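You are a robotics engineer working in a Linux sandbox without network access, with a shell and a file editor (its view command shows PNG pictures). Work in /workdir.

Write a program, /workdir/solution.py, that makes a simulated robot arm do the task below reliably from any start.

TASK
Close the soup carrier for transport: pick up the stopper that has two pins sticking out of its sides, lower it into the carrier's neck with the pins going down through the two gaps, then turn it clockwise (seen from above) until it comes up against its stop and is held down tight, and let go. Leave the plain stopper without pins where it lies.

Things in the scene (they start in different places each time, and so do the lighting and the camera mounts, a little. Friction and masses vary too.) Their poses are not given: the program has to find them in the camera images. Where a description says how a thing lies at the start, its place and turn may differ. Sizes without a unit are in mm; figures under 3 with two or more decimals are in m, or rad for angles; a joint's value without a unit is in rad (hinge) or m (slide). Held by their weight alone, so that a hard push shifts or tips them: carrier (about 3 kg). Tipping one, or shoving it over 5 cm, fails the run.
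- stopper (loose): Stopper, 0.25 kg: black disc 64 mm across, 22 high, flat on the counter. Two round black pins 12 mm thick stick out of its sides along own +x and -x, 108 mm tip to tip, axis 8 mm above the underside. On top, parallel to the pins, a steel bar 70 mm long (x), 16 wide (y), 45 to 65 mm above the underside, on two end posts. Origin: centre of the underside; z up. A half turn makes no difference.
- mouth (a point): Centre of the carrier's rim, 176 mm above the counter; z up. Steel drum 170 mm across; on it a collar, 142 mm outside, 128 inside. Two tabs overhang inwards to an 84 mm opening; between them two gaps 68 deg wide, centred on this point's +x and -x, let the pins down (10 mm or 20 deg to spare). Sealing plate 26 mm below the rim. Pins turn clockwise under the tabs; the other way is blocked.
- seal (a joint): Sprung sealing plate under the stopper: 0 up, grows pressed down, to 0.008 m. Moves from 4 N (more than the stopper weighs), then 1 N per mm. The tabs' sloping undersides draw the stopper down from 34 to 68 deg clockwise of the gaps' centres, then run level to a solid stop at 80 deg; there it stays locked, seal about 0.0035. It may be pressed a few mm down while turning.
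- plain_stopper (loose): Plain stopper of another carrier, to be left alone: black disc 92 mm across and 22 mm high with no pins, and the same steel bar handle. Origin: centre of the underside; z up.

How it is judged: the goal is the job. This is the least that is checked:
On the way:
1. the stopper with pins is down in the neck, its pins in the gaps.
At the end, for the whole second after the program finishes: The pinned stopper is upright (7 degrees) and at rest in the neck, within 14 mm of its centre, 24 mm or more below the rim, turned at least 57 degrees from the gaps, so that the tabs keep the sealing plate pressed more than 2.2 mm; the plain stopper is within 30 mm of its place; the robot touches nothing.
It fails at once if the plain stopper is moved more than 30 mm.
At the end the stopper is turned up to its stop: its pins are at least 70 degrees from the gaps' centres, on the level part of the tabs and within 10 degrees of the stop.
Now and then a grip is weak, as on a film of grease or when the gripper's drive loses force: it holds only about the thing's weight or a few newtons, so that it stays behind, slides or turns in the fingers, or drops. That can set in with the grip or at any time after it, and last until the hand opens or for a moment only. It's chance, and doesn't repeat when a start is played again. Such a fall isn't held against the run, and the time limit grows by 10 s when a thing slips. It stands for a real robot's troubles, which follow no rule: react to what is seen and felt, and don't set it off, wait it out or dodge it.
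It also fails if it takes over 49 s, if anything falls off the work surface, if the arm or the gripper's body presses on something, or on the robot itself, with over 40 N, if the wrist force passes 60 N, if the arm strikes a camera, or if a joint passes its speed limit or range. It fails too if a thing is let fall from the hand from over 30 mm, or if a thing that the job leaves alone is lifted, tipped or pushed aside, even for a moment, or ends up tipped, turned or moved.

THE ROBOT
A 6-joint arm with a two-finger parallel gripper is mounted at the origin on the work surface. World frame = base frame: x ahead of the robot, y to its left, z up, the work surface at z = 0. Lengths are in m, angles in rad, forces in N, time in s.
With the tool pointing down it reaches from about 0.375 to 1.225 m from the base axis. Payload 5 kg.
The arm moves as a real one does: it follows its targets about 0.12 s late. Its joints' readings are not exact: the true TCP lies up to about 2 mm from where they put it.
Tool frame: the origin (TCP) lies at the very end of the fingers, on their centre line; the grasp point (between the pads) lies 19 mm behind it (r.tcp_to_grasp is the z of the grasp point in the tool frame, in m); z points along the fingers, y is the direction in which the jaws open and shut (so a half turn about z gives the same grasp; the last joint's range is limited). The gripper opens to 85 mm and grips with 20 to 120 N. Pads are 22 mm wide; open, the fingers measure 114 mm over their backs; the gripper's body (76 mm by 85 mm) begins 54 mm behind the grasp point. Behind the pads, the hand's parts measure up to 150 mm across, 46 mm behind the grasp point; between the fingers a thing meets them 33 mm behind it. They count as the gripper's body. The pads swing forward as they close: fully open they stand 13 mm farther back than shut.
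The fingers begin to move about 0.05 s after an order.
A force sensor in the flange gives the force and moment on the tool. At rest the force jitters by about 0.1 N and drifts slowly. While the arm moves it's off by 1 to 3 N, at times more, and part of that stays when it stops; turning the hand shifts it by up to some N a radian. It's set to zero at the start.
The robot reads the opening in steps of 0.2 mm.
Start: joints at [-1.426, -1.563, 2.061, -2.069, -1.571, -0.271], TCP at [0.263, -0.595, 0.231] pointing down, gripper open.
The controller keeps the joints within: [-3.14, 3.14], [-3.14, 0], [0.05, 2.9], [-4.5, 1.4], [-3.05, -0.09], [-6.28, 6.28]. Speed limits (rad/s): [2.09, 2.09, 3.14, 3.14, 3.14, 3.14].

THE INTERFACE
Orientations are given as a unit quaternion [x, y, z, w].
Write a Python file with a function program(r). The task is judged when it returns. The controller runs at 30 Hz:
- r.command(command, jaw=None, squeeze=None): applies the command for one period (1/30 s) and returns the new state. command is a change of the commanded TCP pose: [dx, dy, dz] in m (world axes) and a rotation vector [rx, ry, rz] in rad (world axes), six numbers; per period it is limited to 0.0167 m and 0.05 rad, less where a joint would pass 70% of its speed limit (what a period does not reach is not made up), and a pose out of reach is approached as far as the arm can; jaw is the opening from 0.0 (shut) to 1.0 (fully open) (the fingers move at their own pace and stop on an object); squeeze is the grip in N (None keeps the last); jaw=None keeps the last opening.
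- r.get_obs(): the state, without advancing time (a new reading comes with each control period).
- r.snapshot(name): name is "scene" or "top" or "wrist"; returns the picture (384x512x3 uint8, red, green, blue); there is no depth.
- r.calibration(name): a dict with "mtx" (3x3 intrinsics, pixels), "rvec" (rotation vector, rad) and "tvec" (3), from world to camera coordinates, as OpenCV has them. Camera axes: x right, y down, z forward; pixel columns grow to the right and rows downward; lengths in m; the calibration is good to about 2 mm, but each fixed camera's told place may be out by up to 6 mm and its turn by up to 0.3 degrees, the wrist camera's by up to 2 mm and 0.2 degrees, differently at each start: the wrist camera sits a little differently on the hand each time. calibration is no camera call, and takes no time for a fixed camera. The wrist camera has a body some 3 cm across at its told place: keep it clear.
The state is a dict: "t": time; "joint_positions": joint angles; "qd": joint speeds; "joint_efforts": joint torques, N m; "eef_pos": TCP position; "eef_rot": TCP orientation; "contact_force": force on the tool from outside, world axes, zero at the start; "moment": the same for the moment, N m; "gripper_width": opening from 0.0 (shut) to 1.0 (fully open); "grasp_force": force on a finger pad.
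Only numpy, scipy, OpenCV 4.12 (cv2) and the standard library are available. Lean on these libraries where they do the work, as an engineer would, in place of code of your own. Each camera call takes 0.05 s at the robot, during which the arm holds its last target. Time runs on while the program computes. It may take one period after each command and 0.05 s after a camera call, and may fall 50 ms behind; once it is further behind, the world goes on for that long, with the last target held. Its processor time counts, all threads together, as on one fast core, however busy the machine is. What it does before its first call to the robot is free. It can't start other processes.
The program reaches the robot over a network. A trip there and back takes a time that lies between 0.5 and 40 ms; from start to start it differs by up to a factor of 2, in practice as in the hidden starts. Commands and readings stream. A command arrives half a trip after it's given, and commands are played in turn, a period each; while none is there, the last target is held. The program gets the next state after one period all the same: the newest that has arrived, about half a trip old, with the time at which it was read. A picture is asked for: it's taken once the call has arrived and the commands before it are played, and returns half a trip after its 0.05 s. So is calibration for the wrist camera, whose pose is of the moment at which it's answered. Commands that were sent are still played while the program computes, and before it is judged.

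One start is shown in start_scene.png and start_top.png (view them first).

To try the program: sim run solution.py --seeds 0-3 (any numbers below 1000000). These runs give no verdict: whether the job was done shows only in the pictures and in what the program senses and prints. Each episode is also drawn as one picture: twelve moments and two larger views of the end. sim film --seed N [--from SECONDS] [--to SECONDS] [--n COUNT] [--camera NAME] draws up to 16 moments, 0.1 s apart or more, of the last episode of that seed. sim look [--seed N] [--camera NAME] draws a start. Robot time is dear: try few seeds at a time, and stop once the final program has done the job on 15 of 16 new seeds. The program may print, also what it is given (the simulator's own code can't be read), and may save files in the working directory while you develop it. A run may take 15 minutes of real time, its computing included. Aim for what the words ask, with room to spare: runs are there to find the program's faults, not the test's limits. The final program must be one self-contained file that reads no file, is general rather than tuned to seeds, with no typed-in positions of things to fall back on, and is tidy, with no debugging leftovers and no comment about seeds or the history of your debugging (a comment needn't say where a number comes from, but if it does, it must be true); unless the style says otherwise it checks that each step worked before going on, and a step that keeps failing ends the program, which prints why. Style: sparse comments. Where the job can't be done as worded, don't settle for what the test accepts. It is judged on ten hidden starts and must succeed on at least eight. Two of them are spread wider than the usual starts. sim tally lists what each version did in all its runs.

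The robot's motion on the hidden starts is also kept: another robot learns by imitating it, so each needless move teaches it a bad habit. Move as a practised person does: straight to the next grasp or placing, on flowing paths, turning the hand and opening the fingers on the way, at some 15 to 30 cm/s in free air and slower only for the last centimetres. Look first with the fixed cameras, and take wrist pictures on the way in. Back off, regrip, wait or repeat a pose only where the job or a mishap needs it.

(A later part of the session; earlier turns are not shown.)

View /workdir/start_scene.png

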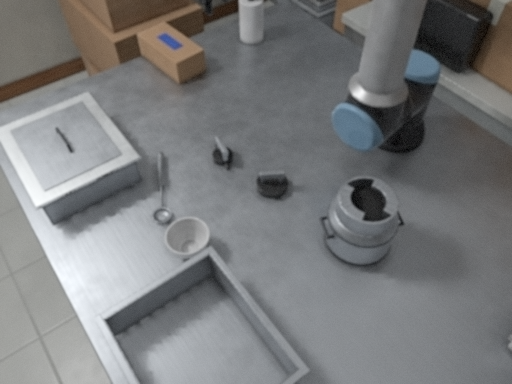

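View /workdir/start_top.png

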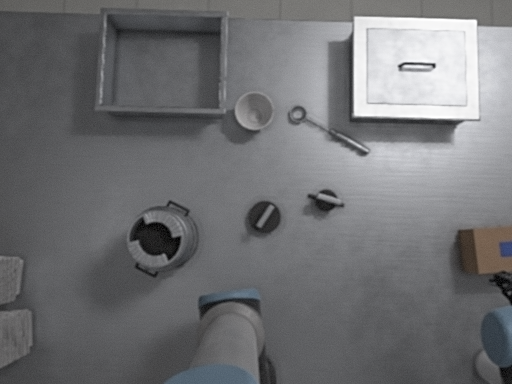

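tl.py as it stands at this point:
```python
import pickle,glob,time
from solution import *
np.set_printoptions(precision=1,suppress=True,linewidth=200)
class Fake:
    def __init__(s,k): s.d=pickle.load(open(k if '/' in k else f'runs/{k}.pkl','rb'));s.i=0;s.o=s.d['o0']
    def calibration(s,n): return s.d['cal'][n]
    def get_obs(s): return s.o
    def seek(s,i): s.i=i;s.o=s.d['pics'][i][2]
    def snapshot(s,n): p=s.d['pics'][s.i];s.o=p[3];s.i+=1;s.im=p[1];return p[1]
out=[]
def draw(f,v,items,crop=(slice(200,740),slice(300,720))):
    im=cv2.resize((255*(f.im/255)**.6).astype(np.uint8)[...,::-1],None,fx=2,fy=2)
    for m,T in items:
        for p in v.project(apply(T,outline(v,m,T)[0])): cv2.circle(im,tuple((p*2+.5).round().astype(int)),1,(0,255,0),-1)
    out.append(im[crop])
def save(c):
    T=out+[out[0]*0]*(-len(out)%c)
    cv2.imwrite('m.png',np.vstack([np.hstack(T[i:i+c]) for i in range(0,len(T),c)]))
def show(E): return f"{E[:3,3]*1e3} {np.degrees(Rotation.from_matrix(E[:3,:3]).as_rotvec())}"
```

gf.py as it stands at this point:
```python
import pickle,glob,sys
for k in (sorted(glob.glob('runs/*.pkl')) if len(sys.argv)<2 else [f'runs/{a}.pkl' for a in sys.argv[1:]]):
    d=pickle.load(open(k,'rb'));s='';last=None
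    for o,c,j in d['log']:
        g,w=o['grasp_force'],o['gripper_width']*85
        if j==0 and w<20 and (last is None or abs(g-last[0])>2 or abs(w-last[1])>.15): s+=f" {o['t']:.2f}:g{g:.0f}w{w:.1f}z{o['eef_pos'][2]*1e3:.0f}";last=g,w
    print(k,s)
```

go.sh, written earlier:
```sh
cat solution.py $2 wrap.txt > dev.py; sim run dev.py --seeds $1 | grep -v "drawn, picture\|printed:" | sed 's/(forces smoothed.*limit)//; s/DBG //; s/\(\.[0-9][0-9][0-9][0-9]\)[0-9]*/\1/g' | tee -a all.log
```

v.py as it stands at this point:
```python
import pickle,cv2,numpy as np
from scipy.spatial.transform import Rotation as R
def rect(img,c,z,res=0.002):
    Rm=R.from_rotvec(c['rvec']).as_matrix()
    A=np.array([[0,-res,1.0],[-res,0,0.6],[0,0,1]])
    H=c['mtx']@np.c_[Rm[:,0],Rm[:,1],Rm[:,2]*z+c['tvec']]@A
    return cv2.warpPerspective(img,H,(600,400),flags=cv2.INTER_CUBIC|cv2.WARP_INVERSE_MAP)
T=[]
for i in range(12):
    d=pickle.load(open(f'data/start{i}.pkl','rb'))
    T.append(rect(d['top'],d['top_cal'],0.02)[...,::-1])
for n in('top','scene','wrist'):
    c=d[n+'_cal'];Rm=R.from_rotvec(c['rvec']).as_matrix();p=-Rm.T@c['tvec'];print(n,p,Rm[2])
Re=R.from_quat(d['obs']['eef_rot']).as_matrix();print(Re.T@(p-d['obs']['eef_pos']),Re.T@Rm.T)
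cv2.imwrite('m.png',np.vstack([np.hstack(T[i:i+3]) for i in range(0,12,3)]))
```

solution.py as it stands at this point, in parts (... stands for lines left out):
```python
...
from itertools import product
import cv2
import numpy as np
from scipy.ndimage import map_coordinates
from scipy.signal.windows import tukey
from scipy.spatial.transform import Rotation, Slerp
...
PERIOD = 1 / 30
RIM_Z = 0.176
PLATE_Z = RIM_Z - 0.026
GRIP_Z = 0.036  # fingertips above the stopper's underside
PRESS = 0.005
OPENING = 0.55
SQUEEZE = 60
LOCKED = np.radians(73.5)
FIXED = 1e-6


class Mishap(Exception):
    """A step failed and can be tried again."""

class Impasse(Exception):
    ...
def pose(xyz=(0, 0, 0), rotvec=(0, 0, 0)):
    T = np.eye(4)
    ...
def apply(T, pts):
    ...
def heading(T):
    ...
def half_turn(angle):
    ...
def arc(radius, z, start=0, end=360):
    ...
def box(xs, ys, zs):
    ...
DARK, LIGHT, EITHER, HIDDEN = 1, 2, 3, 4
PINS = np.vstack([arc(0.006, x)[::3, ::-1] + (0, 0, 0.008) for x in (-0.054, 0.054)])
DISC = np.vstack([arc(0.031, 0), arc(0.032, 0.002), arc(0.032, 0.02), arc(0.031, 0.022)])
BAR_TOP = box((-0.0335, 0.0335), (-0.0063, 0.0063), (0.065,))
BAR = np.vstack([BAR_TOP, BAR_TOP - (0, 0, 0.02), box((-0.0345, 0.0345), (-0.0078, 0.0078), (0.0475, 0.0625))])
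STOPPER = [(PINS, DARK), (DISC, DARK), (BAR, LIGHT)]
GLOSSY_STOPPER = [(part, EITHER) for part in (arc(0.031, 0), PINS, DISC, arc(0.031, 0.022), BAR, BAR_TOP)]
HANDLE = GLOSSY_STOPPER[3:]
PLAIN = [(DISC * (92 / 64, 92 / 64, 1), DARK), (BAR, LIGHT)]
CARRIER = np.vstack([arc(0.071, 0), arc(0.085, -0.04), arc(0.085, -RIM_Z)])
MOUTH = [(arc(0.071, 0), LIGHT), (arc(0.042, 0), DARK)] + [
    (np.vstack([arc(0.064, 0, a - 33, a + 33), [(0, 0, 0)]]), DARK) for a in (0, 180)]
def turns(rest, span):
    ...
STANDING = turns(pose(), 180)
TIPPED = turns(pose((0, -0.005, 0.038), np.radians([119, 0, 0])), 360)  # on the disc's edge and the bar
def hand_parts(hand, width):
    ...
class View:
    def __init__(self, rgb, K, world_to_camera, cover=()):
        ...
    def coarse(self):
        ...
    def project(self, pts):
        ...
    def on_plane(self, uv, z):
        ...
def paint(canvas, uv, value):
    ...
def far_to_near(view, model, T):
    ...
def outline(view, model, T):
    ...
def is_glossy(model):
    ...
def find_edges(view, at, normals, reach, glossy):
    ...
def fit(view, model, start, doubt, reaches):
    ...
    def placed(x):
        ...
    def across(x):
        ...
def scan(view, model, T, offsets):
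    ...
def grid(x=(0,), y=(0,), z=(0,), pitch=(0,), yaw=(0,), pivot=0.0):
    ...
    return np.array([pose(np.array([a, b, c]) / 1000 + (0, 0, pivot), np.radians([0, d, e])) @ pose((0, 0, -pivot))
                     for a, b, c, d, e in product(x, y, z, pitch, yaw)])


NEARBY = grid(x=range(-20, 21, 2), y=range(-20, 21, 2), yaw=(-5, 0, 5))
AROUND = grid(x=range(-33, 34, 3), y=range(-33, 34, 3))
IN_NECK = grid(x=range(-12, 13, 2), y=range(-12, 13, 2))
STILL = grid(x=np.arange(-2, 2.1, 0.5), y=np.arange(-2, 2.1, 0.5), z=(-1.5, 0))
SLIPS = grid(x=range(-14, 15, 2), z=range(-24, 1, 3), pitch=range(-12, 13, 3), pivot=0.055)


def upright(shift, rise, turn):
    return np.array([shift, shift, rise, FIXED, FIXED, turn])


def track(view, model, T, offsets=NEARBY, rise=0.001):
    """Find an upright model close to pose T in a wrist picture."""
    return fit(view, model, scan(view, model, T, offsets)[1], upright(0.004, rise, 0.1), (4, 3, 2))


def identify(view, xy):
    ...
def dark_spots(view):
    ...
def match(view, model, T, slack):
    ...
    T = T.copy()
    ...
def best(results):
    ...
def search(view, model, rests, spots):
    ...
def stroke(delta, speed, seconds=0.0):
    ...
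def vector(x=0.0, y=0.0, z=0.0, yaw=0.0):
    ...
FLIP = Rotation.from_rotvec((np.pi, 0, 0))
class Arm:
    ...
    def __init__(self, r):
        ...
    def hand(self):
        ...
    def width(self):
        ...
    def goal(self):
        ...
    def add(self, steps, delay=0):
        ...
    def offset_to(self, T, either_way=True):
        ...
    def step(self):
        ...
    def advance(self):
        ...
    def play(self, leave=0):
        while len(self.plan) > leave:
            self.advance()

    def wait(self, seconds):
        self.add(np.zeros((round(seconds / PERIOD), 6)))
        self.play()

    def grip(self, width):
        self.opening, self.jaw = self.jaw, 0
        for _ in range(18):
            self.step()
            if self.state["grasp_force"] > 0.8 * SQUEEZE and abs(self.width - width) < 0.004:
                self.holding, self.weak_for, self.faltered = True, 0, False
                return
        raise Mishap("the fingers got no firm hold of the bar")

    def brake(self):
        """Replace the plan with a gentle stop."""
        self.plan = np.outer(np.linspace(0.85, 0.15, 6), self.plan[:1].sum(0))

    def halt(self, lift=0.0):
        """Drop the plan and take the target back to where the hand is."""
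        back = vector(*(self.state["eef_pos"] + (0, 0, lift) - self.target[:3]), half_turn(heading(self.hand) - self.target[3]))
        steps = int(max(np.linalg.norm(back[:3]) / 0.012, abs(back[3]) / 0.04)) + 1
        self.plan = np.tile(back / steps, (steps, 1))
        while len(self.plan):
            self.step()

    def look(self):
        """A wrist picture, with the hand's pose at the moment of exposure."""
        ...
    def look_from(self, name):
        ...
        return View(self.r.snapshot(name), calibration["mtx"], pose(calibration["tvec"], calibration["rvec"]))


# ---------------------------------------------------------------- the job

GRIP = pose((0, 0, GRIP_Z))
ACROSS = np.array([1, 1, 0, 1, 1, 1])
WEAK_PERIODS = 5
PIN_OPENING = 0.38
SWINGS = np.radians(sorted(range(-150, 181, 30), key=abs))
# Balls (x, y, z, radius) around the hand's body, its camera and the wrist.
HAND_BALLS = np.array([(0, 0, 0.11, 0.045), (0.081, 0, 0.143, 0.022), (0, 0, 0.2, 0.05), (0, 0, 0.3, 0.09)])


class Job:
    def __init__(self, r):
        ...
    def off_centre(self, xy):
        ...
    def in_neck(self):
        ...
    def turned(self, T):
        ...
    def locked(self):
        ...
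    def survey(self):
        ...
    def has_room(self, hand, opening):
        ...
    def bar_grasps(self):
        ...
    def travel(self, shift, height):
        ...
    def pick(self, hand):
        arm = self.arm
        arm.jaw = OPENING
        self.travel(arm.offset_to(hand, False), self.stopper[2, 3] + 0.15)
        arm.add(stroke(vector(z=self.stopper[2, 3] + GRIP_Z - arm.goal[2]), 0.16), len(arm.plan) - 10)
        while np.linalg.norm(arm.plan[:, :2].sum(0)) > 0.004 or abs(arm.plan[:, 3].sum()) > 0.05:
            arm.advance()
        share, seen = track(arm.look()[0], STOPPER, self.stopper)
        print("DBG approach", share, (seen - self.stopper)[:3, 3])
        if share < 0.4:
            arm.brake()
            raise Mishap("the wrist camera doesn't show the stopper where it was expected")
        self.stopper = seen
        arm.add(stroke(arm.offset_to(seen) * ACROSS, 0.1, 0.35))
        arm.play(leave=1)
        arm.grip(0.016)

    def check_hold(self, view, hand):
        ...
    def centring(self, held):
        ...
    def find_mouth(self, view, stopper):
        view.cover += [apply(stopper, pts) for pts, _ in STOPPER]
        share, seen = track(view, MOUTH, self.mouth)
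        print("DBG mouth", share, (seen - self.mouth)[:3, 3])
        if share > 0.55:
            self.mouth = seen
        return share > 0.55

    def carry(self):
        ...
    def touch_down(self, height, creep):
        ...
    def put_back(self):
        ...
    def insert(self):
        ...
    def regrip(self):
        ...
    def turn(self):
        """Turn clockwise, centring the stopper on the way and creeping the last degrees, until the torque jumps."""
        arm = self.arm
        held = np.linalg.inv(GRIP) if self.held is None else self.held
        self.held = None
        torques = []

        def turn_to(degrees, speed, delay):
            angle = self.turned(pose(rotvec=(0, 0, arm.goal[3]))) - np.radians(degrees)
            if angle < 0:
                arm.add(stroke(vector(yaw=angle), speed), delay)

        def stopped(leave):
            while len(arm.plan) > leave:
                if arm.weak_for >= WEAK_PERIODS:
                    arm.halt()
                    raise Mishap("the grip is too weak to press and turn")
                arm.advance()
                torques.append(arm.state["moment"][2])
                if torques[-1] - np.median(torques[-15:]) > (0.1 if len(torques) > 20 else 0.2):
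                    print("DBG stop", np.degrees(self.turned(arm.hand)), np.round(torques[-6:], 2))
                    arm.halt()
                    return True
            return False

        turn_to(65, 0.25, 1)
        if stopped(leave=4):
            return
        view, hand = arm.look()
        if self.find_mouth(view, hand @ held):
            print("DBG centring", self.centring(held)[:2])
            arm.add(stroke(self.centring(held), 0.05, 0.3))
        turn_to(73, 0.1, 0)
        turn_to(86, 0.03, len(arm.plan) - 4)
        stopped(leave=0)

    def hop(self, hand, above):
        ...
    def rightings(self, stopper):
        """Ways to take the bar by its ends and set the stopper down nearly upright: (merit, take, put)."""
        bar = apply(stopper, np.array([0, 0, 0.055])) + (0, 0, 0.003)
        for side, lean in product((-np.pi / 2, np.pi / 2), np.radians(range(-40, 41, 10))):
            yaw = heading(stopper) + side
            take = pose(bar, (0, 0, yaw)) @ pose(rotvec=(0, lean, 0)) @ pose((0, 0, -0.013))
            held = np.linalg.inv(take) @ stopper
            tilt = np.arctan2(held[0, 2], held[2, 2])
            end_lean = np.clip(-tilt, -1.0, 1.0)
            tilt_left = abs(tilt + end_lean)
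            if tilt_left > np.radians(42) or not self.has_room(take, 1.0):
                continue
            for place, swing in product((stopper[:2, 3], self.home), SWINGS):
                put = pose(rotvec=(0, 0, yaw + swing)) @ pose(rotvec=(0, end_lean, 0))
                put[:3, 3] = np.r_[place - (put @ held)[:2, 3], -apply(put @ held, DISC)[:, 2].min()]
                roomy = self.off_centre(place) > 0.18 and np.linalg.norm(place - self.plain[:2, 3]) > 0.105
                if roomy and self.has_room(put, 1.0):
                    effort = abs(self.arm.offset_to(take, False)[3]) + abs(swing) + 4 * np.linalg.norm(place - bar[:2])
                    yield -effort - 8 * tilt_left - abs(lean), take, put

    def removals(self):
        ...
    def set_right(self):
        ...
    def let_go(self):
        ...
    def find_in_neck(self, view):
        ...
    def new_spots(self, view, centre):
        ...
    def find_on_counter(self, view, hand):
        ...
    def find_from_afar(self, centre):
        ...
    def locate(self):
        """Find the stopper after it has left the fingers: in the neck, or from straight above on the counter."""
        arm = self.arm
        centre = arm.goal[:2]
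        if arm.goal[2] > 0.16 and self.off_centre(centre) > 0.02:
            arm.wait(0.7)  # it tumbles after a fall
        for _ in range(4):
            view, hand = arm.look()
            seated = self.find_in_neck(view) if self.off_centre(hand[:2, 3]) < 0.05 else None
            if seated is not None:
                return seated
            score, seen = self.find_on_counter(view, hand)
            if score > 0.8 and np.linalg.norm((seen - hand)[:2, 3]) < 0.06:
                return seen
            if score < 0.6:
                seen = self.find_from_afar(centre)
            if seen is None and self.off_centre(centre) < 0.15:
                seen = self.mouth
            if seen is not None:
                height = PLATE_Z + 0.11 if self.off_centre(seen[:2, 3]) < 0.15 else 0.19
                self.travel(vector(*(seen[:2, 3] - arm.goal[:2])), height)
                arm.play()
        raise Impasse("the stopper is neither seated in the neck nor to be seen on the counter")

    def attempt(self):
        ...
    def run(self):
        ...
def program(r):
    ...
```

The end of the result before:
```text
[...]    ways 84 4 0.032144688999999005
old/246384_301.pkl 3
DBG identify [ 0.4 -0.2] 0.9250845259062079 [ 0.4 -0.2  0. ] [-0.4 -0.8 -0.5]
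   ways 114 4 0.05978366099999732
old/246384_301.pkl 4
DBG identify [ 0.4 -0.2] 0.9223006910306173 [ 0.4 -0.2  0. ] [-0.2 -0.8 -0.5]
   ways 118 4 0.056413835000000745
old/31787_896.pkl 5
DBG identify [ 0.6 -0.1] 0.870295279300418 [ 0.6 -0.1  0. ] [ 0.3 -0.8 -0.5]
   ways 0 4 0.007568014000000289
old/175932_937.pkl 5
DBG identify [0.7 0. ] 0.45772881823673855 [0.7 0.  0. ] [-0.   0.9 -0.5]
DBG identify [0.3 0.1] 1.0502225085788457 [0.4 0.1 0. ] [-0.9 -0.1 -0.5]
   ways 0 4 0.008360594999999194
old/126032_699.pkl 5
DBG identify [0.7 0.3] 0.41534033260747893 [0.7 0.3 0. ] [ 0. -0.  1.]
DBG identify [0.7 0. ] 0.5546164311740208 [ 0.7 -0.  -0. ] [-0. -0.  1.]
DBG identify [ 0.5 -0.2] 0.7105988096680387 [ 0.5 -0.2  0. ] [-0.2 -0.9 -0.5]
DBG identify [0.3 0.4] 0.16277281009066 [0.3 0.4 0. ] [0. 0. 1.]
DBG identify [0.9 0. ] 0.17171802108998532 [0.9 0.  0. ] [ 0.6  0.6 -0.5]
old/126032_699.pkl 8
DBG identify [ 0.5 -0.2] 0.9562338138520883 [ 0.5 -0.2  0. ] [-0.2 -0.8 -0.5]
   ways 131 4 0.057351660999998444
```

```bash
cd /workdir; python3 - <<'E'
s=open('solution.py').read()
a='''            if score > 0.8 and np.linalg.norm((seen - hand)[:2, 3]) < 0.06:
                return seen
            if score < 0.6:
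'''
b='''            below = seen is not None and np.linalg.norm((seen - hand)[:2, 3]) < 0.06
            if below and score > 0.8:
                return seen
            if below or score < 0.7:
'''
assert a in s;open('solution.py','w').write(s.replace(a,b))
E
mv runs/* old; sh go.sh 0-4 drop.txt | grep -v "survey\|identify.*\] 0\.[0-5]"
```

```text
seed 0: ran (42.01 s, 3.04 s of it while the program computed)
  peaks : {'wrist_N': 9.79, 'joint_speed': 0.37}
    approach 0.8831 [-0.0033 -0.0007 -0.0004]
    drop at 2.4
    6.1 s: the stopper slipped out of the fingers.
    neck 0.9745 0.1569 0.4166 29.0198 [ 0.0073 -0.0091 -0.0279]
    afar scene 0.2060 [0.7279 0.3177 0.038 ]
    afar top 0.4069 [ 0.4921 -0.0058  0.038 ]
    neck 0.9627 0.1689 0.3883 23.8230 [ 0.0068 -0.0098 -0.0281]
    identify [ 0.5203 -0.0227] 0.8071 [ 0.4903 -0.0084  0.0379] [-0.1868  0.8544 -0.4848]
    identify [ 0.5009 -0.0029] 0.8754 [ 0.487  -0.0078  0.0377] [-0.1919  0.8533 -0.4848]
    right 9.9417 0.012 [-0.0498 -0.0027 -0.1662  0.067  -0.      0.    ] [ 0.4406 -0.0111  0.0238] [0. 0. 1.] [ 0.5507 -0.3952  0.0238] [0. 0. 1.]
    touch 0.0238 [-2.1 -2.  -2.2 -1.6 -1.8 -1.8 -0.7  0.1  2.4]
    identify [ 0.5982 -0.3812] 0.9508 [ 0.5971 -0.3918  0.0375] [-0.1873  0.8543 -0.4848]
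    right 19.4667 0.069 [ 0.038   0.0422 -0.1462  1.5655  0.6981 -0.    ] [ 0.5886 -0.353   0.0038] [-0.1377  0.6279  0.766 ] [ 0.591  -0.3642  0.0552] [ 0.1802 -0.8219  0.5403]
    touch 0.0532 [-5.5 -5.5 -5.2 -5.6 -5.5 -5.4 -5.7 -5.9  3. ]
    identify [ 0.5978 -0.3863] 1.1609 [ 0.5987 -0.399  -0.0004] [-0.  0.  1.]
    approach 0.7692 [ 0.0009  0.0026 -0.0004]
    hold 0.4481 [ 0.    -0.001 -0.036] 0.4331 [ 0.    -0.001 -0.036] 0.0291
    mouth 0.9879 [ 0.0023 -0.0006  0.0005]
    touch 0.1856 [-2.9 -2.9 -2.2 -2.5 -2.8 -2.8 -2.4 -2.2  1.1]
    mouth 0.9191 [-0.0009 -0.0003  0.0008]
    centring [-0.0019  0.0001]
    stop 76.4918 [0.15 0.16 0.17 0.2  0.22 0.27]
    neck 0.9115 0.6760 0.8157 76.8575 [-0.0007  0.0022 -0.0282]
    Closed: the stopper stands 77 degrees from the gaps.
    KEY 246384_237
seed 1: ran (29.52 s, 1.18 s of it while the program computed)
  peaks : {'wrist_N': 8.72, 'joint_speed': 0.38}
    approach 0.8947 [ 0.0061 -0.0097 -0.0006]
    drop at 1.8
    5.4 s: the stopper slipped out of the fingers.
    identify [ 0.655  -0.1208] 0.8883 [ 0.6657 -0.1408  0.0378] [-0.5959  0.6402 -0.4848]
    identify [ 0.6612 -0.1312] 0.8839 [ 0.6632 -0.1393  0.0378] [-0.5917  0.6441 -0.4848]
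    right 8.275 0.069 [-0.0306  0.0321 -0.1871  1.5667  0.5236 -0.    ] [ 0.6351 -0.1087  0.0029] [-0.3383  0.3682  0.866 ] [ 0.6383 -0.1122  0.0562] [ 0.5693 -0.6197  0.5403]
    touch 0.0551 [-0.3 -0.1 -0.4 -0.  -0.3  0.2 -0.1 -0.1  3. ]
    identify [ 0.6615 -0.1433] 1.0367 [ 0.6671 -0.1531 -0.0003] [-0.  0.  1.]
    approach 0.7884 [ 0.0019  0.0013 -0.0003]
    hold 0.4362 [ 0.     0.001 -0.036] 0.4604 [ 0.     0.001 -0.036] 0.0057
    mouth 0.9866 [ 0.0083 -0.0083  0.0002]
    touch 0.1852 [-1.9 -2.1 -2.  -1.9 -1.9 -2.  -1.8 -0.6  2.1]
    mouth 0.8910 [-0.0015 -0.0011  0.0007]
    centring [-0.0006 -0.0005]
    stop 76.4322 [0.08 0.1  0.11 0.13 0.18 0.21]
    neck 0.9246 0.6521 0.8596 76.8649 [-0.0008  0.0001 -0.0281]
    Closed: the stopper stands 77 degrees from the gaps.
    KEY 31787_134
seed 2: ran (15.75 s, 0.66 s of it while the program computed)
  peaks : {'wrist_N': 6.93, 'joint_speed': 0.32}
    approach 0.7922 [-0.0064  0.0002 -0.0004]
    drop at 1.2
    4.0 s: the stopper slipped out of the fingers.
    identify [ 0.4612 -0.2583] 0.9681 [ 0.4593 -0.2396 -0.0001] [ 0. -0.  1.]
    approach 0.5483 [-0.005  -0.     -0.0003]
    hold 0.3637 [ 0.002   0.0005 -0.0375] 0.4524 [ 0.0049  0.0005 -0.0374] 2.9729
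    The stopper has shifted in the fingers.
    mouth 0.9659 [-0.0071 -0.0017 -0.0001]
    touch 0.1860 [-2.7 -2.7 -2.6 -2.1 -2.5 -2.8 -2.2 -2.7  0.6]
    mouth 0.8804 [0.0004 0.002  0.0006]
    centring [0.0015 0.0072]
    stop 76.0233 [0.12 0.09 0.11 0.13 0.16 0.22]
    neck 0.9261 0.5766 0.7990 76.6403 [-0.0009 -0.0006 -0.0282]
    Closed: the stopper stands 77 degrees from the gaps.
    KEY 366905_341
seed 3: ran (28.38 s, 1.08 s of it while the program computed)
  peaks : {'wrist_N': 12.98, 'joint_speed': 0.63}
    approach 0.8571 [ 0.0001  0.0052 -0.0004]
    drop at 1.8
    5.1 s: the stopper slipped out of the fingers.
    identify [ 0.5392 -0.1417] 0.9757 [ 0.535  -0.1243  0.038 ] [ 0.6148 -0.6221 -0.4848]
    identify [ 0.5393 -0.1463] 0.9651 [ 0.5351 -0.124   0.0377] [ 0.6213 -0.6156 -0.4848]
    right 7.525 0.069 [ 0.0283 -0.0277 -0.1859  1.3082  0.6981  0.    ] [ 0.5634 -0.152   0.0041] [ 0.4566 -0.4524  0.766 ] [ 0.5552 -0.144   0.0552] [-0.5977  0.5923  0.5403]
    touch 0.0572 [-2.4 -2.4 -2.3 -2.4 -2.1 -2.4 -2.7 -2.   5.2]
    identify [ 0.5367 -0.14  ] 1.1922 [ 0.5332 -0.1261 -0.0002] [-0.  0.  1.]
    approach 0.7628 [ 0.0012  0.0003 -0.0003]
    hold 0.5212 [-0.001   0.0005 -0.036 ] 0.5150 [-0.001   0.0005 -0.036 ] 0.0115
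    mouth 0.9682 [0.0005 0.0029 0.0002]
    touch 0.1857 [-2.6 -2.5 -2.  -2.2 -2.2 -2.3 -2.5 -2.3  1.7]
    mouth 0.89 [-0.0015  0.0005  0.0008]
    centring [-0.0012  0.0017]
    stop 76.4924 [0.12 0.1  0.11 0.14 0.2  0.24]
    neck 0.8965 0.5757 0.76 76.5872 [-0.0008  0.0011 -0.0278]
    Closed: the stopper stands 77 degrees from the gaps.
    KEY 126032_793
seed 4: ran (41.31 s, 2.21 s of it while the program computed)
  peaks : {'wrist_N': 8.5, 'joint_speed': 0.48}
    approach 0.8039 [ 0.0066 -0.0006 -0.0006]
    drop at 1.2
    5.0 s: the stopper slipped out of the fingers.
    identify [0.5407 0.1498] 0.7487 [0.5446 0.1337 0.0378] [-0.6297  0.607  -0.4848]
    identify [0.5398 0.1495] 0.9619 [0.546  0.1353 0.0377] [-0.6274  0.6094 -0.4848]
    right 8.0917 0.012 [ 0.0284  0.0395 -0.1662  1.2586 -0.     -0.    ] [0.573  0.1731 0.0238] [0. 0. 1.] [ 0.552  -0.2643  0.0238] [0. 0. 1.]
    touch 0.0242 [-2.4 -2.6 -2.2 -2.3 -1.9 -1.7 -1.5 -0.4  1.3]
    identify [ 0.5178 -0.1337] 0.6450 [ 0.501  -0.1326  0.0379] [-0.4557 -0.7465 -0.4848]
    identify [ 0.5223 -0.2863] 0.9056 [ 0.5268 -0.2995  0.0376] [-0.6305  0.6062 -0.4848]
    right 18.8667 0.069 [-0.0537 -0.0078 -0.146  -1.5657 -0.6981  0.    ] [ 0.4982 -0.272   0.004 ] [-0.4634  0.4455  0.766 ] [ 0.5064 -0.2799  0.0552] [ 0.6066 -0.5832  0.5403]
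    touch 0.0524 [-3.5 -3.6 -3.3 -3.2 -3.3 -3.1 -3.4 -3.1  0.5]
    identify [ 0.5465 -0.3144] 1.3374 [ 0.531  -0.3065 -0.0006] [ 0. -0.  1.]
    approach 0.9294 [-0.0006  0.0001 -0.0006]
    hold 0.5235 [ 0.      0.0005 -0.0375] 0.5214 [ 0.      0.0005 -0.0375] -0.0320
    mouth 0.9666 [ 0.0034  0.0021 -0.0005]
    touch 0.1850 [-3.1 -2.7 -3.2 -2.7 -2.6 -2.9 -2.8 -2.3  1.6]
    mouth 0.8921 [ 0.0001  0.0006 -0.0004]
    centring [-0.0004  0.0008]
    stop 77.4301 [0.11 0.1  0.11 0.15 0.18 0.23]
    neck 0.8843 0.5973 0.6343 76.8118 [ 0.0006 -0.0009 -0.0278]
    Closed: the stopper stands 77 degrees from the gaps.
    KEY 131785_664
5 run
```

```bash
cd /workdir; cat > t11.py <<'E'
from tl import *
for k,i,xy in [('366905_341',3,(.4593,-.2396)),('old/183607_826.pkl',1,None),('old/175932_540.pkl',1,None),('old/492594_252.pkl',1,None)]:
    f=Fake(k);j=Job(f);j.survey();a=j.arm;S=j.stopper
    if xy: f.seek(2);v,h=a.look();S=identify(v,xy)[1];draw(f,v,[(STOPPER,S)],(slice(250,550),slice(350,750)))
    f.seek(i);v,h=a.look();q,T=track(v,STOPPER,S);print(q,T[:3,3]*1e3);draw(f,v,[(STOPPER,T)],(slice(250,550),slice(300,700)))
    q,T=fit(v,GLOSSY_STOPPER,T,upright(.004,.001,.1),(4,3,2));print('  ',q,T[:3,3]*1e3)
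    q,T=track(v,GLOSSY_STOPPER,S);print('  ',q,T[:3,3]*1e3)
save(5)
E
python3 t11.py | grep -v survey; python3 gf.py 366905_341
```

View /workdir/m.png

```text
0.5419354838709678 [ 454.3 -239.6   -0.4]
   0.6525096525096525 [ 457.5 -240.3   -0.6]
   0.627906976744186 [ 458.2 -240.4   -0.4]
0.5163398692810458 [520.5 -97.6  -0.5]
   0.7360594795539034 [519.9 -96.7  -0.9]
   0.7407407407407407 [519.9 -96.8  -0.5]
0.7666666666666667 [ 522.3 -302.3   -0.4]
   0.844 [ 523.2 -301.7   -0.4]
   0.824 [ 523.3 -301.7    0. ]
0.7254901960784313 [ 514.7 -175.1   -0.5]
   0.7115384615384616 [ 514.4 -175.2   -0.7]
   0.7906976744186046 [ 514.5 -176.    -0.3]
runs/366905_341.pkl  3.22:g0w18.5z36 3.25:g59w14.9z36 3.55:g43w15.3z46 3.58:g37w15.3z50 3.68:g35w15.3z68 3.75:g32w15.3z82 3.78:g29w15.3z89 3.82:g26w15.3z95 3.85:g22w15.3z100 3.88:g17w15.3z104 3.92:g0w12.3z106 3.95:g0w7.0z106 6.94:g0w18.5z36 6.97:g58w14.9z36
```

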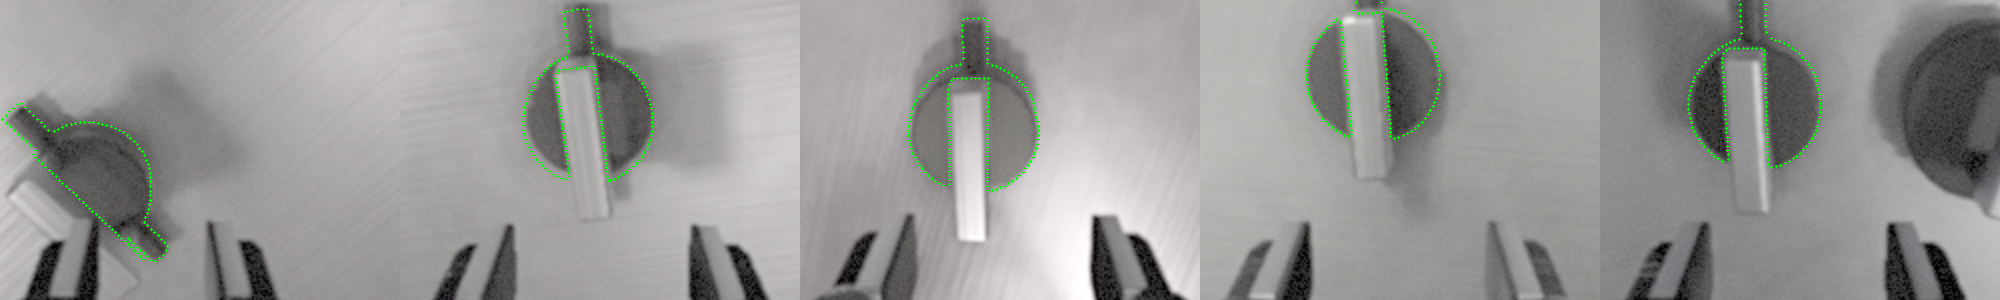

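```bash
cd /workdir; python3 - <<'E'
s=open('solution.py').read()
def rep(a,b):
    global s
    assert a in s,a
    s=s.replace(a,b)
def between(a,b,new):
    global s
    i=s.index(a);j=s.index(b,i);s=s[:i]+new+s[j:]
rep('''        share, seen = track(arm.look()[0], STOPPER, self.stopper)
''','''        view, _ = arm.look()
        share, seen = track(view, GLOSSY_STOPPER, scan(view, STOPPER, self.stopper, NEARBY)[1], CLOSE_BY)
''')
rep("STILL = grid","CLOSE_BY = grid(x=np.arange(-6, 6.1, 1.5), y=np.arange(-3, 3.1, 1.5))\nSTILL = grid")
rep("def track(view, model, T, offsets=NEARBY, rise=0.001):","def track(view, model, T, offsets):")
rep("upright(0.004, rise, 0.1)","upright(0.004, 0.001, 0.1)")
rep("track(view, MOUTH, self.mouth)","track(view, MOUTH, self.mouth, NEARBY)")
rep("LOCKED = np.radians(73.5)","LOCKED = np.radians(74.5)")
rep("WEAK_PERIODS = 5","WEAK_PERIODS = 4")
rep("        turn_to(65, 0.25, 1)\n","        turn_to(65, 0.25, 1)\n        arm.add(stroke(self.centring(held), 0.05, len(arm.plan) * PERIOD))\n")
between("    def grip(self","    def brake",'''    def grip(self, width):
        """Close on something `width` thick, and once more if the hold is weak."""
        self.opening = self.jaw
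        for _ in range(2):
            self.jaw = 0
            for _ in range(14):
                self.step()
                if self.state["grasp_force"] > 0.8 * SQUEEZE and abs(self.width - width) < 0.004:
                    self.holding, self.weak_for, self.faltered = True, 0, False
                    return
            self.jaw = self.opening
            if abs(self.width - width) > 0.004:
                break
            for _ in range(7):
                self.step()
        raise Mishap("the fingers got no firm hold")

''')
rep("        for side, lean in product((-np.pi","        away = (stopper - self.mouth)[:2, 3] / self.off_centre(stopper[:2, 3])\n        places = stopper[:2, 3], stopper[:2, 3] + 0.06 * away, self.home\n        for side, lean in product((-np.pi")
rep("product((stopper[:2, 3], self.home), SWINGS)","product(places, SWINGS)")
rep("4 * np.linalg.norm(place - bar[:2])","4 * np.linalg.norm(place - places[0])")
open('solution.py','w').write(s)
E
cat > reach.txt <<'E'

def program(r):
    r.calibration('top');a=Arm(r)
    a.add(stroke(vector(*(np.array([.45,-.2,.25])-a.goal[:3])),.25));a.play()
    for x in(.32,.30,.28,.26):
        a.add(stroke(vector(*(np.array([x,-.1,.25])-a.goal[:3])),.15));a.play();a.wait(.3)
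        print(np.hypot(x,.1),a.state['eef_pos']-a.target[:3],a.state['joint_positions'])
E
sh go.sh 0 reach.txt
cat > t12.py <<'E'
from tl import *
for i in range(12):
    d=pickle.load(open(f'data/start{i}.pkl','rb'));o=''
    for n in('top','scene'):
        c=d[n+'_cal'];v=View(d[n],c['mtx'],pose(c['tvec'],c['rvec']));sp=dark_spots(v)
        for m,r in((MOUTH,turns(pose((0,0,RIM_Z)),180)),(STOPPER,STANDING),(PLAIN,STANDING[::2])):
            q,T=search(v,m,r,sp);o+=f'{q:.2f} {T[:2,3]*100} '
        o+='| '
    print(o)
E
python3 t12.py
```

```text
seed 0: ran (7.12 s)
  peaks : {'wrist_N': 1.25, 'joint_speed': 0.22}
    0.3352 [ 0. -0.  0.] [-0.8485 -2.2678  2.4636 -1.7668 -1.5709  0.3065]
    0.3162 [ 0. -0. -0.] [-0.9043 -2.3261  2.4797 -1.7246 -1.5709  0.2508]
    0.2973 [ 0. -0. -0.] [-0.968  -2.3871  2.494  -1.6778 -1.5709  0.187 ]
    0.2785 [ 0. -0.  0.] [-1.0417 -2.4511  2.5063 -1.6262 -1.5708  0.1134]
    KEY 246384_286
1 run
0.79 [42.8 20.4] 0.84 [ 59.7 -39.2] 0.85 [53.7 -6.6] | 0.82 [41.6 20.1] 0.73 [ 58.7 -39.3] 0.75 [52.3 -6.9] | 
0.83 [51.6 20.8] 0.77 [ 57. -38.] 0.79 [ 49.4 -11.3] | 0.80 [52.5 20.3] 0.74 [ 58.1 -38.2] 0.75 [ 50.4 -11.9] | 
0.83 [58.  15.6] 0.81 [ 47.2 -29. ] 0.78 [54.6 -8.5] | 0.70 [57.5 16.3] 0.77 [ 46.7 -27.7] 0.67 [53.9 -7.8] | 
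0.79 [47.9 22.4] 0.81 [ 53.4 -42.8] 0.80 [41.3 -9.6] | 0.73 [48.  22.8] 0.78 [ 53.5 -41.8] 0.81 [41.5 -9.3] | 
0.81 [45.1 26.4] 0.81 [ 52.5 -30.2] 0.82 [48.8 -9.7] | 0.78 [44.8 26.5] 0.72 [ 52.8 -30.3] 0.49 [48.9 -9.9] | 
0.80 [47.7 11.9] 0.76 [51.8 -9.5] 0.83 [ 47.9 -26. ] | 0.85 [47.8 11.7] 0.71 [52.1 -9.7] 0.79 [ 48.1 -26.5] | 
0.85 [58.9 26.7] 0.78 [ 65.  -18.8] 0.85 [ 50.7 -31.3] | 0.86 [59.5 27. ] 0.68 [ 65.7 -18.5] 0.87 [ 51.4 -30.8] | 
0.80 [48.4 26.6] 0.76 [ 52.1 -30.4] 0.80 [43.6 -5.9] | 0.84 [48.2 27.1] 0.70 [ 51.6 -29.9] 0.84 [43.1 -5.5] | 
0.84 [39.3 24.1] 0.80 [ 51.3 -18. ] 0.81 [ 46.1 -28.5] | 0.80 [39.8 24.1] 0.68 [ 51.8 -17.9] 0.49 [ 46.3 -28.6] | 
0.78 [56.7 27.2] 0.76 [60.2  5.4] 0.81 [ 45.9 -30. ] | 0.77 [55.8 27.3] 0.71 [59.1  5.7] 0.85 [ 45.2 -29.5] | 
0.85 [55.5 15.6] 0.83 [ 50.2 -27.3] 0.88 [ 50.2 -11.3] | 0.87 [55.8 16.2] 0.78 [ 50.5 -26.6] 0.72 [ 50.5 -10.7] | 
0.85 [46.2 15.9] 0.85 [ 56.7 -13.6] 0.86 [ 52. -30.] | 0.84 [46.5 15.6] 0.80 [ 57.2 -13.8] 0.86 [ 52.4 -30.2] |
```

```bash
cd /workdir; mv runs/* old; sh go.sh 20-33 | grep -v "survey\|identify.*\] 0\.[0-5]\|centring\|mouth 0.[89]\|mouth 1.0"; python3 gf.py | cut -c1-260
```

```text
seed 20: ran (12.02 s, 0.61 s of it while the program computed)
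  peaks : {'wrist_N': 6.82, 'joint_speed': 0.35}
    approach 0.7962 [0.0001 0.0053 0.    ]
    hold 0.4642 [-0.002 -0.    -0.036] 0.4640 [-0.002 -0.    -0.036] 0.0161
    touch 0.1863 [-3.6 -2.8 -2.5 -2.3 -1.8 -2.6 -2.2 -2.4  1. ]
    stop 76.4941 [-0.06 -0.08 -0.07 -0.04  0.    0.06]
    neck 0.9305 0.5724 0.7702 76.8331 [-0.0008  0.0003 -0.0279]
    Closed: the stopper stands 77 degrees from the gaps.
    KEY 412516_138
seed 21: ran (12.61 s, 0.42 s of it while the program computed)
  peaks : {'wrist_N': 6.47, 'joint_speed': 0.45}
    approach 0.8270 [-0.004  -0.0076 -0.0001]
    hold 0.5590 [-0.002   0.0005 -0.036 ] 0.5533 [-0.002   0.0005 -0.036 ] 0.0145
    touch 0.1857 [-1.9 -2.  -1.5 -1.3 -1.2 -1.3 -1.6 -1.6  2.7]
    stop 76.7297 [0.06 0.05 0.07 0.08 0.12 0.16]
    neck 0.8965 0.6078 0.8177 77.2418 [-0.0007  0.001  -0.0281]
    Closed: the stopper stands 77 degrees from the gaps.
    KEY 238272_801
seed 22: ran (11.8 s, 0.52 s of it while the program computed)
  peaks : {'wrist_N': 6.27, 'joint_speed': 0.32}
    approach 0.8393 [ 0.003   0.0012 -0.0002]
    hold 0.5097 [-0.002   0.     -0.0375] 0.5152 [-0.002   0.     -0.0375] 0.0111
    touch 0.1857 [-2.3 -1.7 -2.  -1.9 -2.  -1.8 -2.4 -2.   2.4]
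    stop 76.7288 [0.03 0.06 0.08 0.11 0.14 0.2 ]
    neck 0.8965 0.5798 0.8558 76.8258 [-0.0003 -0.0004 -0.0282]
    Closed: the stopper stands 77 degrees from the gaps.
    KEY 13564_835
seed 23: ran (11.89 s, 0.45 s of it while the program computed)
  peaks : {'wrist_N': 6.73, 'joint_speed': 0.35}
    approach 0.8554 [ 0.0024  0.0052 -0.0002]
    hold 0.4831 [-0.001   0.0005 -0.036 ] 0.4749 [-0.001   0.0005 -0.036 ] 0.0245
    touch 0.1857 [-2.8 -2.6 -2.3 -2.4 -2.  -2.3 -1.8  0.   2.2]
    stop 75.3180 [0.07 0.08 0.08 0.09 0.12 0.18]
    neck 0.9034 0.6633 0.8190 75.4925 [ 0.0001  0.0008 -0.0287]
    Closed: the stopper stands 75 degrees from the gaps.
    KEY 317306_718
seed 24: ran (12.3 s, 0.55 s of it while the program computed)
  peaks : {'wrist_N': 7.29, 'joint_speed': 0.43}
    approach 0.8725 [ 0.0086 -0.009  -0.0003]
    hold 0.4719 [-0.001   0.0015 -0.0375] 0.4773 [-0.001   0.0015 -0.0375] 0.0090
    touch 0.1857 [-1.5 -2.4 -1.6 -1.6 -1.5 -1.9 -1.9  0.9  2.9]
    stop 76.9609 [0.15 0.15 0.16 0.17 0.22 0.26]
    neck 0.9178 0.5916 0.8008 76.6185 [-0.0002 -0.0003 -0.0278]
    Closed: the stopper stands 77 degrees from the gaps.
    KEY 64708_508
seed 25: ran (11.55 s, 0.51 s of it while the program computed)
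  peaks : {'wrist_N': 7.06, 'joint_speed': 0.33}
    approach 0.8582 [ 0.0066 -0.0009 -0.0003]
    hold 0.4684 [-0.001  0.002 -0.036] 0.4920 [-0.001  0.002 -0.036] 0.0165
    touch 0.1863 [-3.1 -2.7 -2.5 -2.3 -2.4 -2.  -1.9 -2.1  0.9]
    stop 76.0216 [0.12 0.11 0.12 0.15 0.2  0.23]
    neck 0.9241 0.6786 0.7860 76.1890 [ 0.0005  0.0003 -0.0288]
    Closed: the stopper stands 76 degrees from the gaps.
    KEY 101329_375
seed 26: ran (12.23 s, 0.42 s of it while the program computed)
  peaks : {'wrist_N': 7.87, 'joint_speed': 0.49}
    approach 0.6809 [ 0.0088  0.0028 -0.0003]
    hold 0.4680 [ 0.0005 -0.     -0.036 ] 0.4741 [ 0.0005 -0.     -0.036 ] 0.0147
    touch 0.1863 [-2.9 -3.1 -2.8 -2.8 -2.8 -2.  -2.1 -2.   1.5]
    stop 75.7922 [0.11 0.11 0.11 0.14 0.17 0.24]
    neck 0.8843 0.6594 0.8801 77.0217 [-0.      0.0004 -0.0277]
    Closed: the stopper stands 77 degrees from the gaps.
    KEY 201410_727
seed 27: ran (11.87 s, 0.43 s of it while the program computed)
  peaks : {'wrist_N': 7.35, 'joint_speed': 0.32}
    approach 0.8455 [-0.0037  0.0016 -0.0004]
    hold 0.4122 [-0.002  -0.0005 -0.036 ] 0.4140 [-0.002  -0.0005 -0.036 ] -0.0254
    touch 0.1857 [-3.1 -2.8 -2.5 -2.4 -2.  -2.  -2.4 -1.9  2.2]
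    stop 76.0282 [0.08 0.07 0.08 0.12 0.12 0.19]
    neck 0.8896 0.6779 0.8264 76.2196 [ 0.0019 -0.0024 -0.0279]
    Closed: the stopper stands 76 degrees from the gaps.
    KEY 208812_960
seed 28: ran (12.57 s, 0.45 s of it while the program computed)
  peaks : {'wrist_N': 7.47, 'joint_speed': 0.32}
    approach 0.8611 [ 0.0052 -0.0076 -0.0001]
    hold 0.4299 [-0.001  0.001 -0.036] 0.4458 [-0.001  0.001 -0.036] -0.0192
    touch 0.1857 [-2.1 -1.5 -1.3 -1.3 -1.5 -1.6 -0.9 -1.4  2.6]
    stop 75.3133 [0.09 0.11 0.11 0.14 0.16 0.23]
    neck 0.8775 0.6577 0.8264 75.7546 [ 0.0009 -0.0008 -0.0277]
    Closed: the stopper stands 76 degrees from the gaps.
    KEY 65162_566
seed 29: ran (12.45 s, 0.46 s of it while the program computed)
  peaks : {'wrist_N': 6.16, 'joint_speed': 0.32}
    approach 0.7086 [ 0.0012  0.0009 -0.0001]
    hold 0.4659 [-0.0005  0.0005 -0.036 ] 0.4691 [-0.0005  0.0005 -0.036 ] -0.0217
    touch 0.1856 [-3.  -2.9 -2.6 -2.1 -2.7 -2.5 -2.4 -1.9  2.2]
    stop 76.4937 [0.09 0.09 0.09 0.09 0.13 0.19]
    neck 0.9034 0.5533 0.7605 77.6607 [-0.0003 -0.0004 -0.0279]
    Closed: the stopper stands 78 degrees from the gaps.
    KEY 97742_512
seed 30: ran (12.34 s, 0.52 s of it while the program computed)
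  peaks : {'wrist_N': 7.03, 'joint_speed': 0.32}
    approach 0.7837 [ 0.0074  0.0022 -0.0003]
    hold 0.4532 [-0.001  0.    -0.036] 0.4479 [-0.001  0.    -0.036] -0.0191
    touch 0.1857 [-2.8 -2.5 -2.7 -2.6 -2.1 -2.3 -1.8 -1.5  2.2]
    stop 76.2621 [0.12 0.1  0.12 0.14 0.19 0.24]
    neck 0.8904 0.6686 0.8475 77.4183 [ 0.0012 -0.0005 -0.0282]
    Closed: the stopper stands 77 degrees from the gaps.
    KEY 109030_151
seed 31: ran (12.31 s, 0.5 s of it while the program computed)
  peaks : {'wrist_N': 7.58, 'joint_speed': 0.32}
    approach 0.7807 [-0.0067 -0.0033 -0.0003]
    hold 0.4997 [-0.0015 -0.0005 -0.036 ] 0.4883 [-0.0015 -0.0005 -0.036 ] -0.0198
    touch 0.1857 [-2.6 -2.6 -2.2 -1.6 -2.  -1.6 -1.3 -1.5  2.4]
    stop 77.1971 [0.08 0.08 0.11 0.14 0.19 0.27]
    neck 0.8904 0.6509 0.7692 76.6520 [ 0.0012 -0.001  -0.0281]
    Closed: the stopper stands 77 degrees from the gaps.
    KEY 454369_587
seed 32: ran (12.44 s, 0.46 s of it while the program computed)
  peaks : {'wrist_N': 6.01, 'joint_speed': 0.33}
    approach 0.8273 [ 0.0036 -0.0083 -0.0001]
    hold 0.5077 [ 0.0005 -0.     -0.036 ] 0.5093 [ 0.0005 -0.     -0.036 ] 0.0214
    touch 0.1857 [-2.3 -2.3 -1.8 -1.4 -1.8 -1.7 -2.2 -2.3  2.3]
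    stop 76.0277 [0.04 0.05 0.05 0.09 0.14 0.2 ]
    neck 0.9246 0.6583 0.8834 76.9844 [-0.0008  0.0007 -0.0281]
    Closed: the stopper stands 77 degrees from the gaps.
    KEY 43108_188
seed 33: ran (12.27 s, 0.54 s of it while the program computed)
  peaks : {'wrist_N': 7.65, 'joint_speed': 0.32}
    approach 0.8495 [ 0.0052  0.0011 -0.0001]
    hold 0.5007 [-0.0005  0.0005 -0.0375] 0.5112 [-0.0005  0.0005 -0.0375] -0.0273
    touch 0.1889 [-2.1 -2.2 -2.5 -2.8 -2.8 -2.8 -2.8 -2.3  1. ]
    stop 76.2583 [0.09 0.1  0.12 0.15 0.18 0.25]
    neck 0.9183 0.6766 0.7330 76.5445 [-0.0003  0.0005 -0.0289]
    Closed: the stopper stands 77 degrees from the gaps.
    KEY 171312_816
14 run
runs/101329_375.pkl  3.27:g1w18.7z36 3.30:g58w14.9z36
runs/109030_151.pkl  3.86:g2w18.7z36 3.89:g58w14.9z36
runs/13564_835.pkl  3.70:g0w18.5z36 3.73:g59w14.9z36
runs/171312_816.pkl  3.20:g0w18.5z36 3.23:g58w14.9z36 4.47:g36w15.3z234 4.50:g29w15.5z238 4.53:g26w15.5z241 4.57:g65w14.7z244
runs/201410_727.pkl  4.22:g0w18.5z36 4.25:g58w14.9z36
runs/208812_960.pkl  3.62:g1w18.5z36 3.65:g58w14.9z36
runs/238272_801.pkl  4.14:g0w18.5z36 4.17:g59w14.9z36
runs/317306_718.pkl  3.41:g0w18.5z36 3.44:g58w14.9z36
runs/412516_138.pkl  3.87:g0w18.5z36 3.90:g59w14.9z36
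runs/43108_188.pkl  4.45:g0w18.5z36 4.48:g60w14.9z36
runs/454369_587.pkl  3.08:g0w18.5z36 3.12:g59w14.9z36
runs/64708_508.pkl  3.57:g2w18.7z36 3.60:g59w14.9z36
runs/65162_566.pkl  3.71:g0w18.5z36 3.74:g59w14.9z36
runs/97742_512.pkl  3.27:g2w18.7z36 3.31:g59w14.9z36
```

```bash
cd /workdir; cat > weak.txt <<'E'

_orig=program
def program(r):
    global PRESS
    k=int(abs(r.calibration('top')['tvec'][0])*1e7)
    mode={412516:'lift',238272:'carry',13564:'turn',317306:'grasp',64708:'slide_desc',101329:'slide_carry',201410:'nopress',208812:'late'}[k]
    print('MODE',mode)
    if mode=='nopress': PRESS=0.0012
    class P:
        t0=None;done=False;on=False;n=0;yaw=0
        def __getattr__(s,n): return getattr(r,n)
        def command(s,c,jaw=None,squeeze=None):
            global PRESS
            o=r.get_obs();z=o['eef_pos'][2]
            if s.t0 is None and o['grasp_force']>30: s.t0=o['t']
            dt=o['t']-s.t0 if s.t0 else -1
            if dt>2 and z<.19: s.yaw-=c[5]
            if s.t0 and jaw>0: PRESS=0.005
            if not s.done and {'lift':dt>.3,'carry':dt>1.6,'turn':s.yaw>.8,'late':s.yaw>1.2,'grasp':jaw==0}.get(mode): s.on=True
            if s.on and jaw>0: s.on=False;s.done=True
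            if s.on: squeeze=20
            if s.n<2 and ((mode=='slide_desc' and dt>2 and z<.235) or (mode=='slide_carry' and dt>1.6)): s.n+=1;jaw=.19
            return r.command(c,jaw=jaw,squeeze=squeeze)
    _orig(P())
E
mv runs/* old; sh go.sh 20-27 weak.txt | grep -v "survey\|identify.*\] 0\.[0-5]\|centring\|mouth 0.[89]\|mouth 1.0"
```

```text
seed 20: ran (11.91 s, 0.49 s of it while the program computed)
  peaks : {'wrist_N': 6.58, 'joint_speed': 0.35}
    MODE lift
    approach 0.8181 [0.0001 0.0052 0.    ]
    hold 0.4564 [-0.002  -0.     -0.0375] 0.4597 [-0.002  -0.     -0.0375] 0.0158
    touch 0.1863 [-3.  -2.9 -2.6 -2.6 -2.3 -2.2 -2.2 -1.8  1.6]
    stop 76.4946 [-0.06 -0.06 -0.06 -0.03  0.02  0.05]
    neck 0.9236 0.5856 0.7675 76.8030 [-0.0008  0.0003 -0.0282]
    Closed: the stopper stands 77 degrees from the gaps.
    KEY 412516_700
seed 21: ran (12.66 s, 0.41 s of it while the program computed)
  peaks : {'wrist_N': 6.52, 'joint_speed': 0.45}
    MODE carry
    approach 0.8559 [-0.004  -0.0075 -0.0002]
    hold 0.5594 [-0.0015  0.     -0.036 ] 0.5594 [-0.0015  0.     -0.036 ] 0.0169
    touch 0.1857 [-2.4 -1.6 -1.5 -1.4 -1.6 -1.6 -1.6 -1.7  3.1]
    stop 77.1971 [0.03 0.05 0.05 0.08 0.12 0.21]
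    neck 0.9034 0.5863 0.8502 77.2527 [-0.0005  0.0001 -0.0283]
    Closed: the stopper stands 77 degrees from the gaps.
    KEY 238272_0
seed 22: ran (11.91 s, 0.62 s of it while the program computed)
  peaks : {'wrist_N': 6.3, 'joint_speed': 0.32}
    MODE turn
    approach 0.8448 [ 0.003   0.0014 -0.0003]
    hold 0.5079 [-0.002  -0.     -0.0375] 0.5100 [-0.002  -0.     -0.0375] 0.0112
    touch 0.1857 [-2.7 -1.9 -1.9 -2.1 -2.4 -1.8 -1.8 -1.9  2.2]
    stop 76.7273 [0.03 0.06 0.09 0.1  0.15 0.19]
    neck 0.8896 0.6068 0.8611 76.6219 [-0.0006 -0.0003 -0.0281]
    Closed: the stopper stands 77 degrees from the gaps.
    KEY 13564_280
seed 23: ran (12.62 s, 0.47 s of it while the program computed)
  peaks : {'wrist_N': 6.76, 'joint_speed': 0.35}
    MODE grasp
    approach 0.8549 [ 0.0024  0.0052 -0.0002]
    hold 0.4728 [-0.001   0.0005 -0.036 ] 0.4663 [-0.001   0.0005 -0.036 ] 0.0230
    touch 0.1857 [-2.2 -2.3 -2.1 -2.3 -2.1 -2.3 -2.   0.4  2.1]
    stop 75.3151 [0.07 0.07 0.08 0.1  0.14 0.18]
    neck 0.9034 0.6644 0.8173 75.5841 [-0.      0.001  -0.0286]
    Closed: the stopper stands 76 degrees from the gaps.
    KEY 317306_432
seed 24: ran (11.83 s, 0.45 s of it while the program computed)
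  peaks : {'wrist_N': 9.37, 'joint_speed': 0.43}
    MODE slide_desc
    approach 0.8730 [ 0.0085 -0.0089 -0.0003]
    hold 0.4718 [-0.0005  0.0015 -0.0375] 0.4766 [-0.0005  0.0015 -0.0375] 0.0108
    touch 0.1946 [-1.6 -1.4 -1.5 -1.9 -1.9 -1.7 -2.1 -0.   3.6]
    stop 77.1954 [0.19 0.18 0.2  0.23 0.26 0.32]
    neck 0.9121 0.5691 0.6905 77.5566 [ 0.     -0.0005 -0.0277]
    Closed: the stopper stands 78 degrees from the gaps.
    KEY 64708_881
seed 25: ran (11.48 s, 0.47 s of it while the program computed)
  peaks : {'wrist_N': 6.94, 'joint_speed': 0.33}
    MODE slide_carry
    approach 0.8225 [ 0.0067 -0.0008 -0.0002]
    hold 0.4144 [ 0.002   0.0015 -0.0375] 0.4896 [ 0.      0.0015 -0.0465] 0.0185
    touch 0.1975 [-2.4 -2.2 -2.4 -2.3 -2.4 -2.1 -1.9 -1.7  2.4]
    stop 76.0262 [0.1  0.09 0.1  0.11 0.16 0.21]
    neck 0.9256 0.6466 0.7733 76.3444 [ 0.0028 -0.0021 -0.0288]
    Closed: the stopper stands 76 degrees from the gaps.
    KEY 101329_977
seed 26: ran (14.79 s, 0.51 s of it while the program computed)
  peaks : {'wrist_N': 7.7, 'joint_speed': 0.49}
    MODE nopress
    approach 0.6717 [ 0.009   0.0023 -0.0002]
    hold 0.4711 [ 0.    -0.    -0.036] 0.4711 [ 0.    -0.    -0.036] 0.0177
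    touch 0.1863 [-3.5 -2.9 -2.6 -2.  -2.2 -2.1 -2.  -1.9  1.4]
    stop 50.9852 [0.08 0.08 0.07 0.08 0.12 0.17]
    neck 0.8698 0.6337 0.7792 51.6741 [ 0.0009  0.0019 -0.0277]
    stop 75.7967 [0.13 0.12 0.16 0.16 0.21 0.25]
    neck 0.8972 0.6536 0.8487 76.8875 [-0.001   0.0006 -0.0275]
    Closed: the stopper stands 77 degrees from the gaps.
    KEY 201410_290
seed 27: ran (14.32 s, 0.39 s of it while the program computed)
  peaks : {'wrist_N': 6.98, 'joint_speed': 0.32}
    MODE late
    approach 0.8494 [-0.0038  0.0016 -0.0004]
    hold 0.4077 [-0.002  -0.0005 -0.036 ] 0.4078 [-0.002  -0.0005 -0.036 ] -0.0267
    touch 0.1857 [-2.9 -2.9 -2.7 -2.5 -2.3 -2.  -2.  -2.4  2.3]
    9.2 s: the grip is too weak to press and turn.
    neck 0.8896 0.6303 0.8486 74.0549 [ 0.002  -0.0025 -0.028 ]
    stop 76.7396 [0.11 0.11 0.11 0.14 0.16 0.24]
    neck 0.8911 0.6548 0.8155 77.3615 [ 0.0002 -0.0009 -0.0278]
    Closed: the stopper stands 77 degrees from the gaps.
    KEY 208812_237
8 run
```

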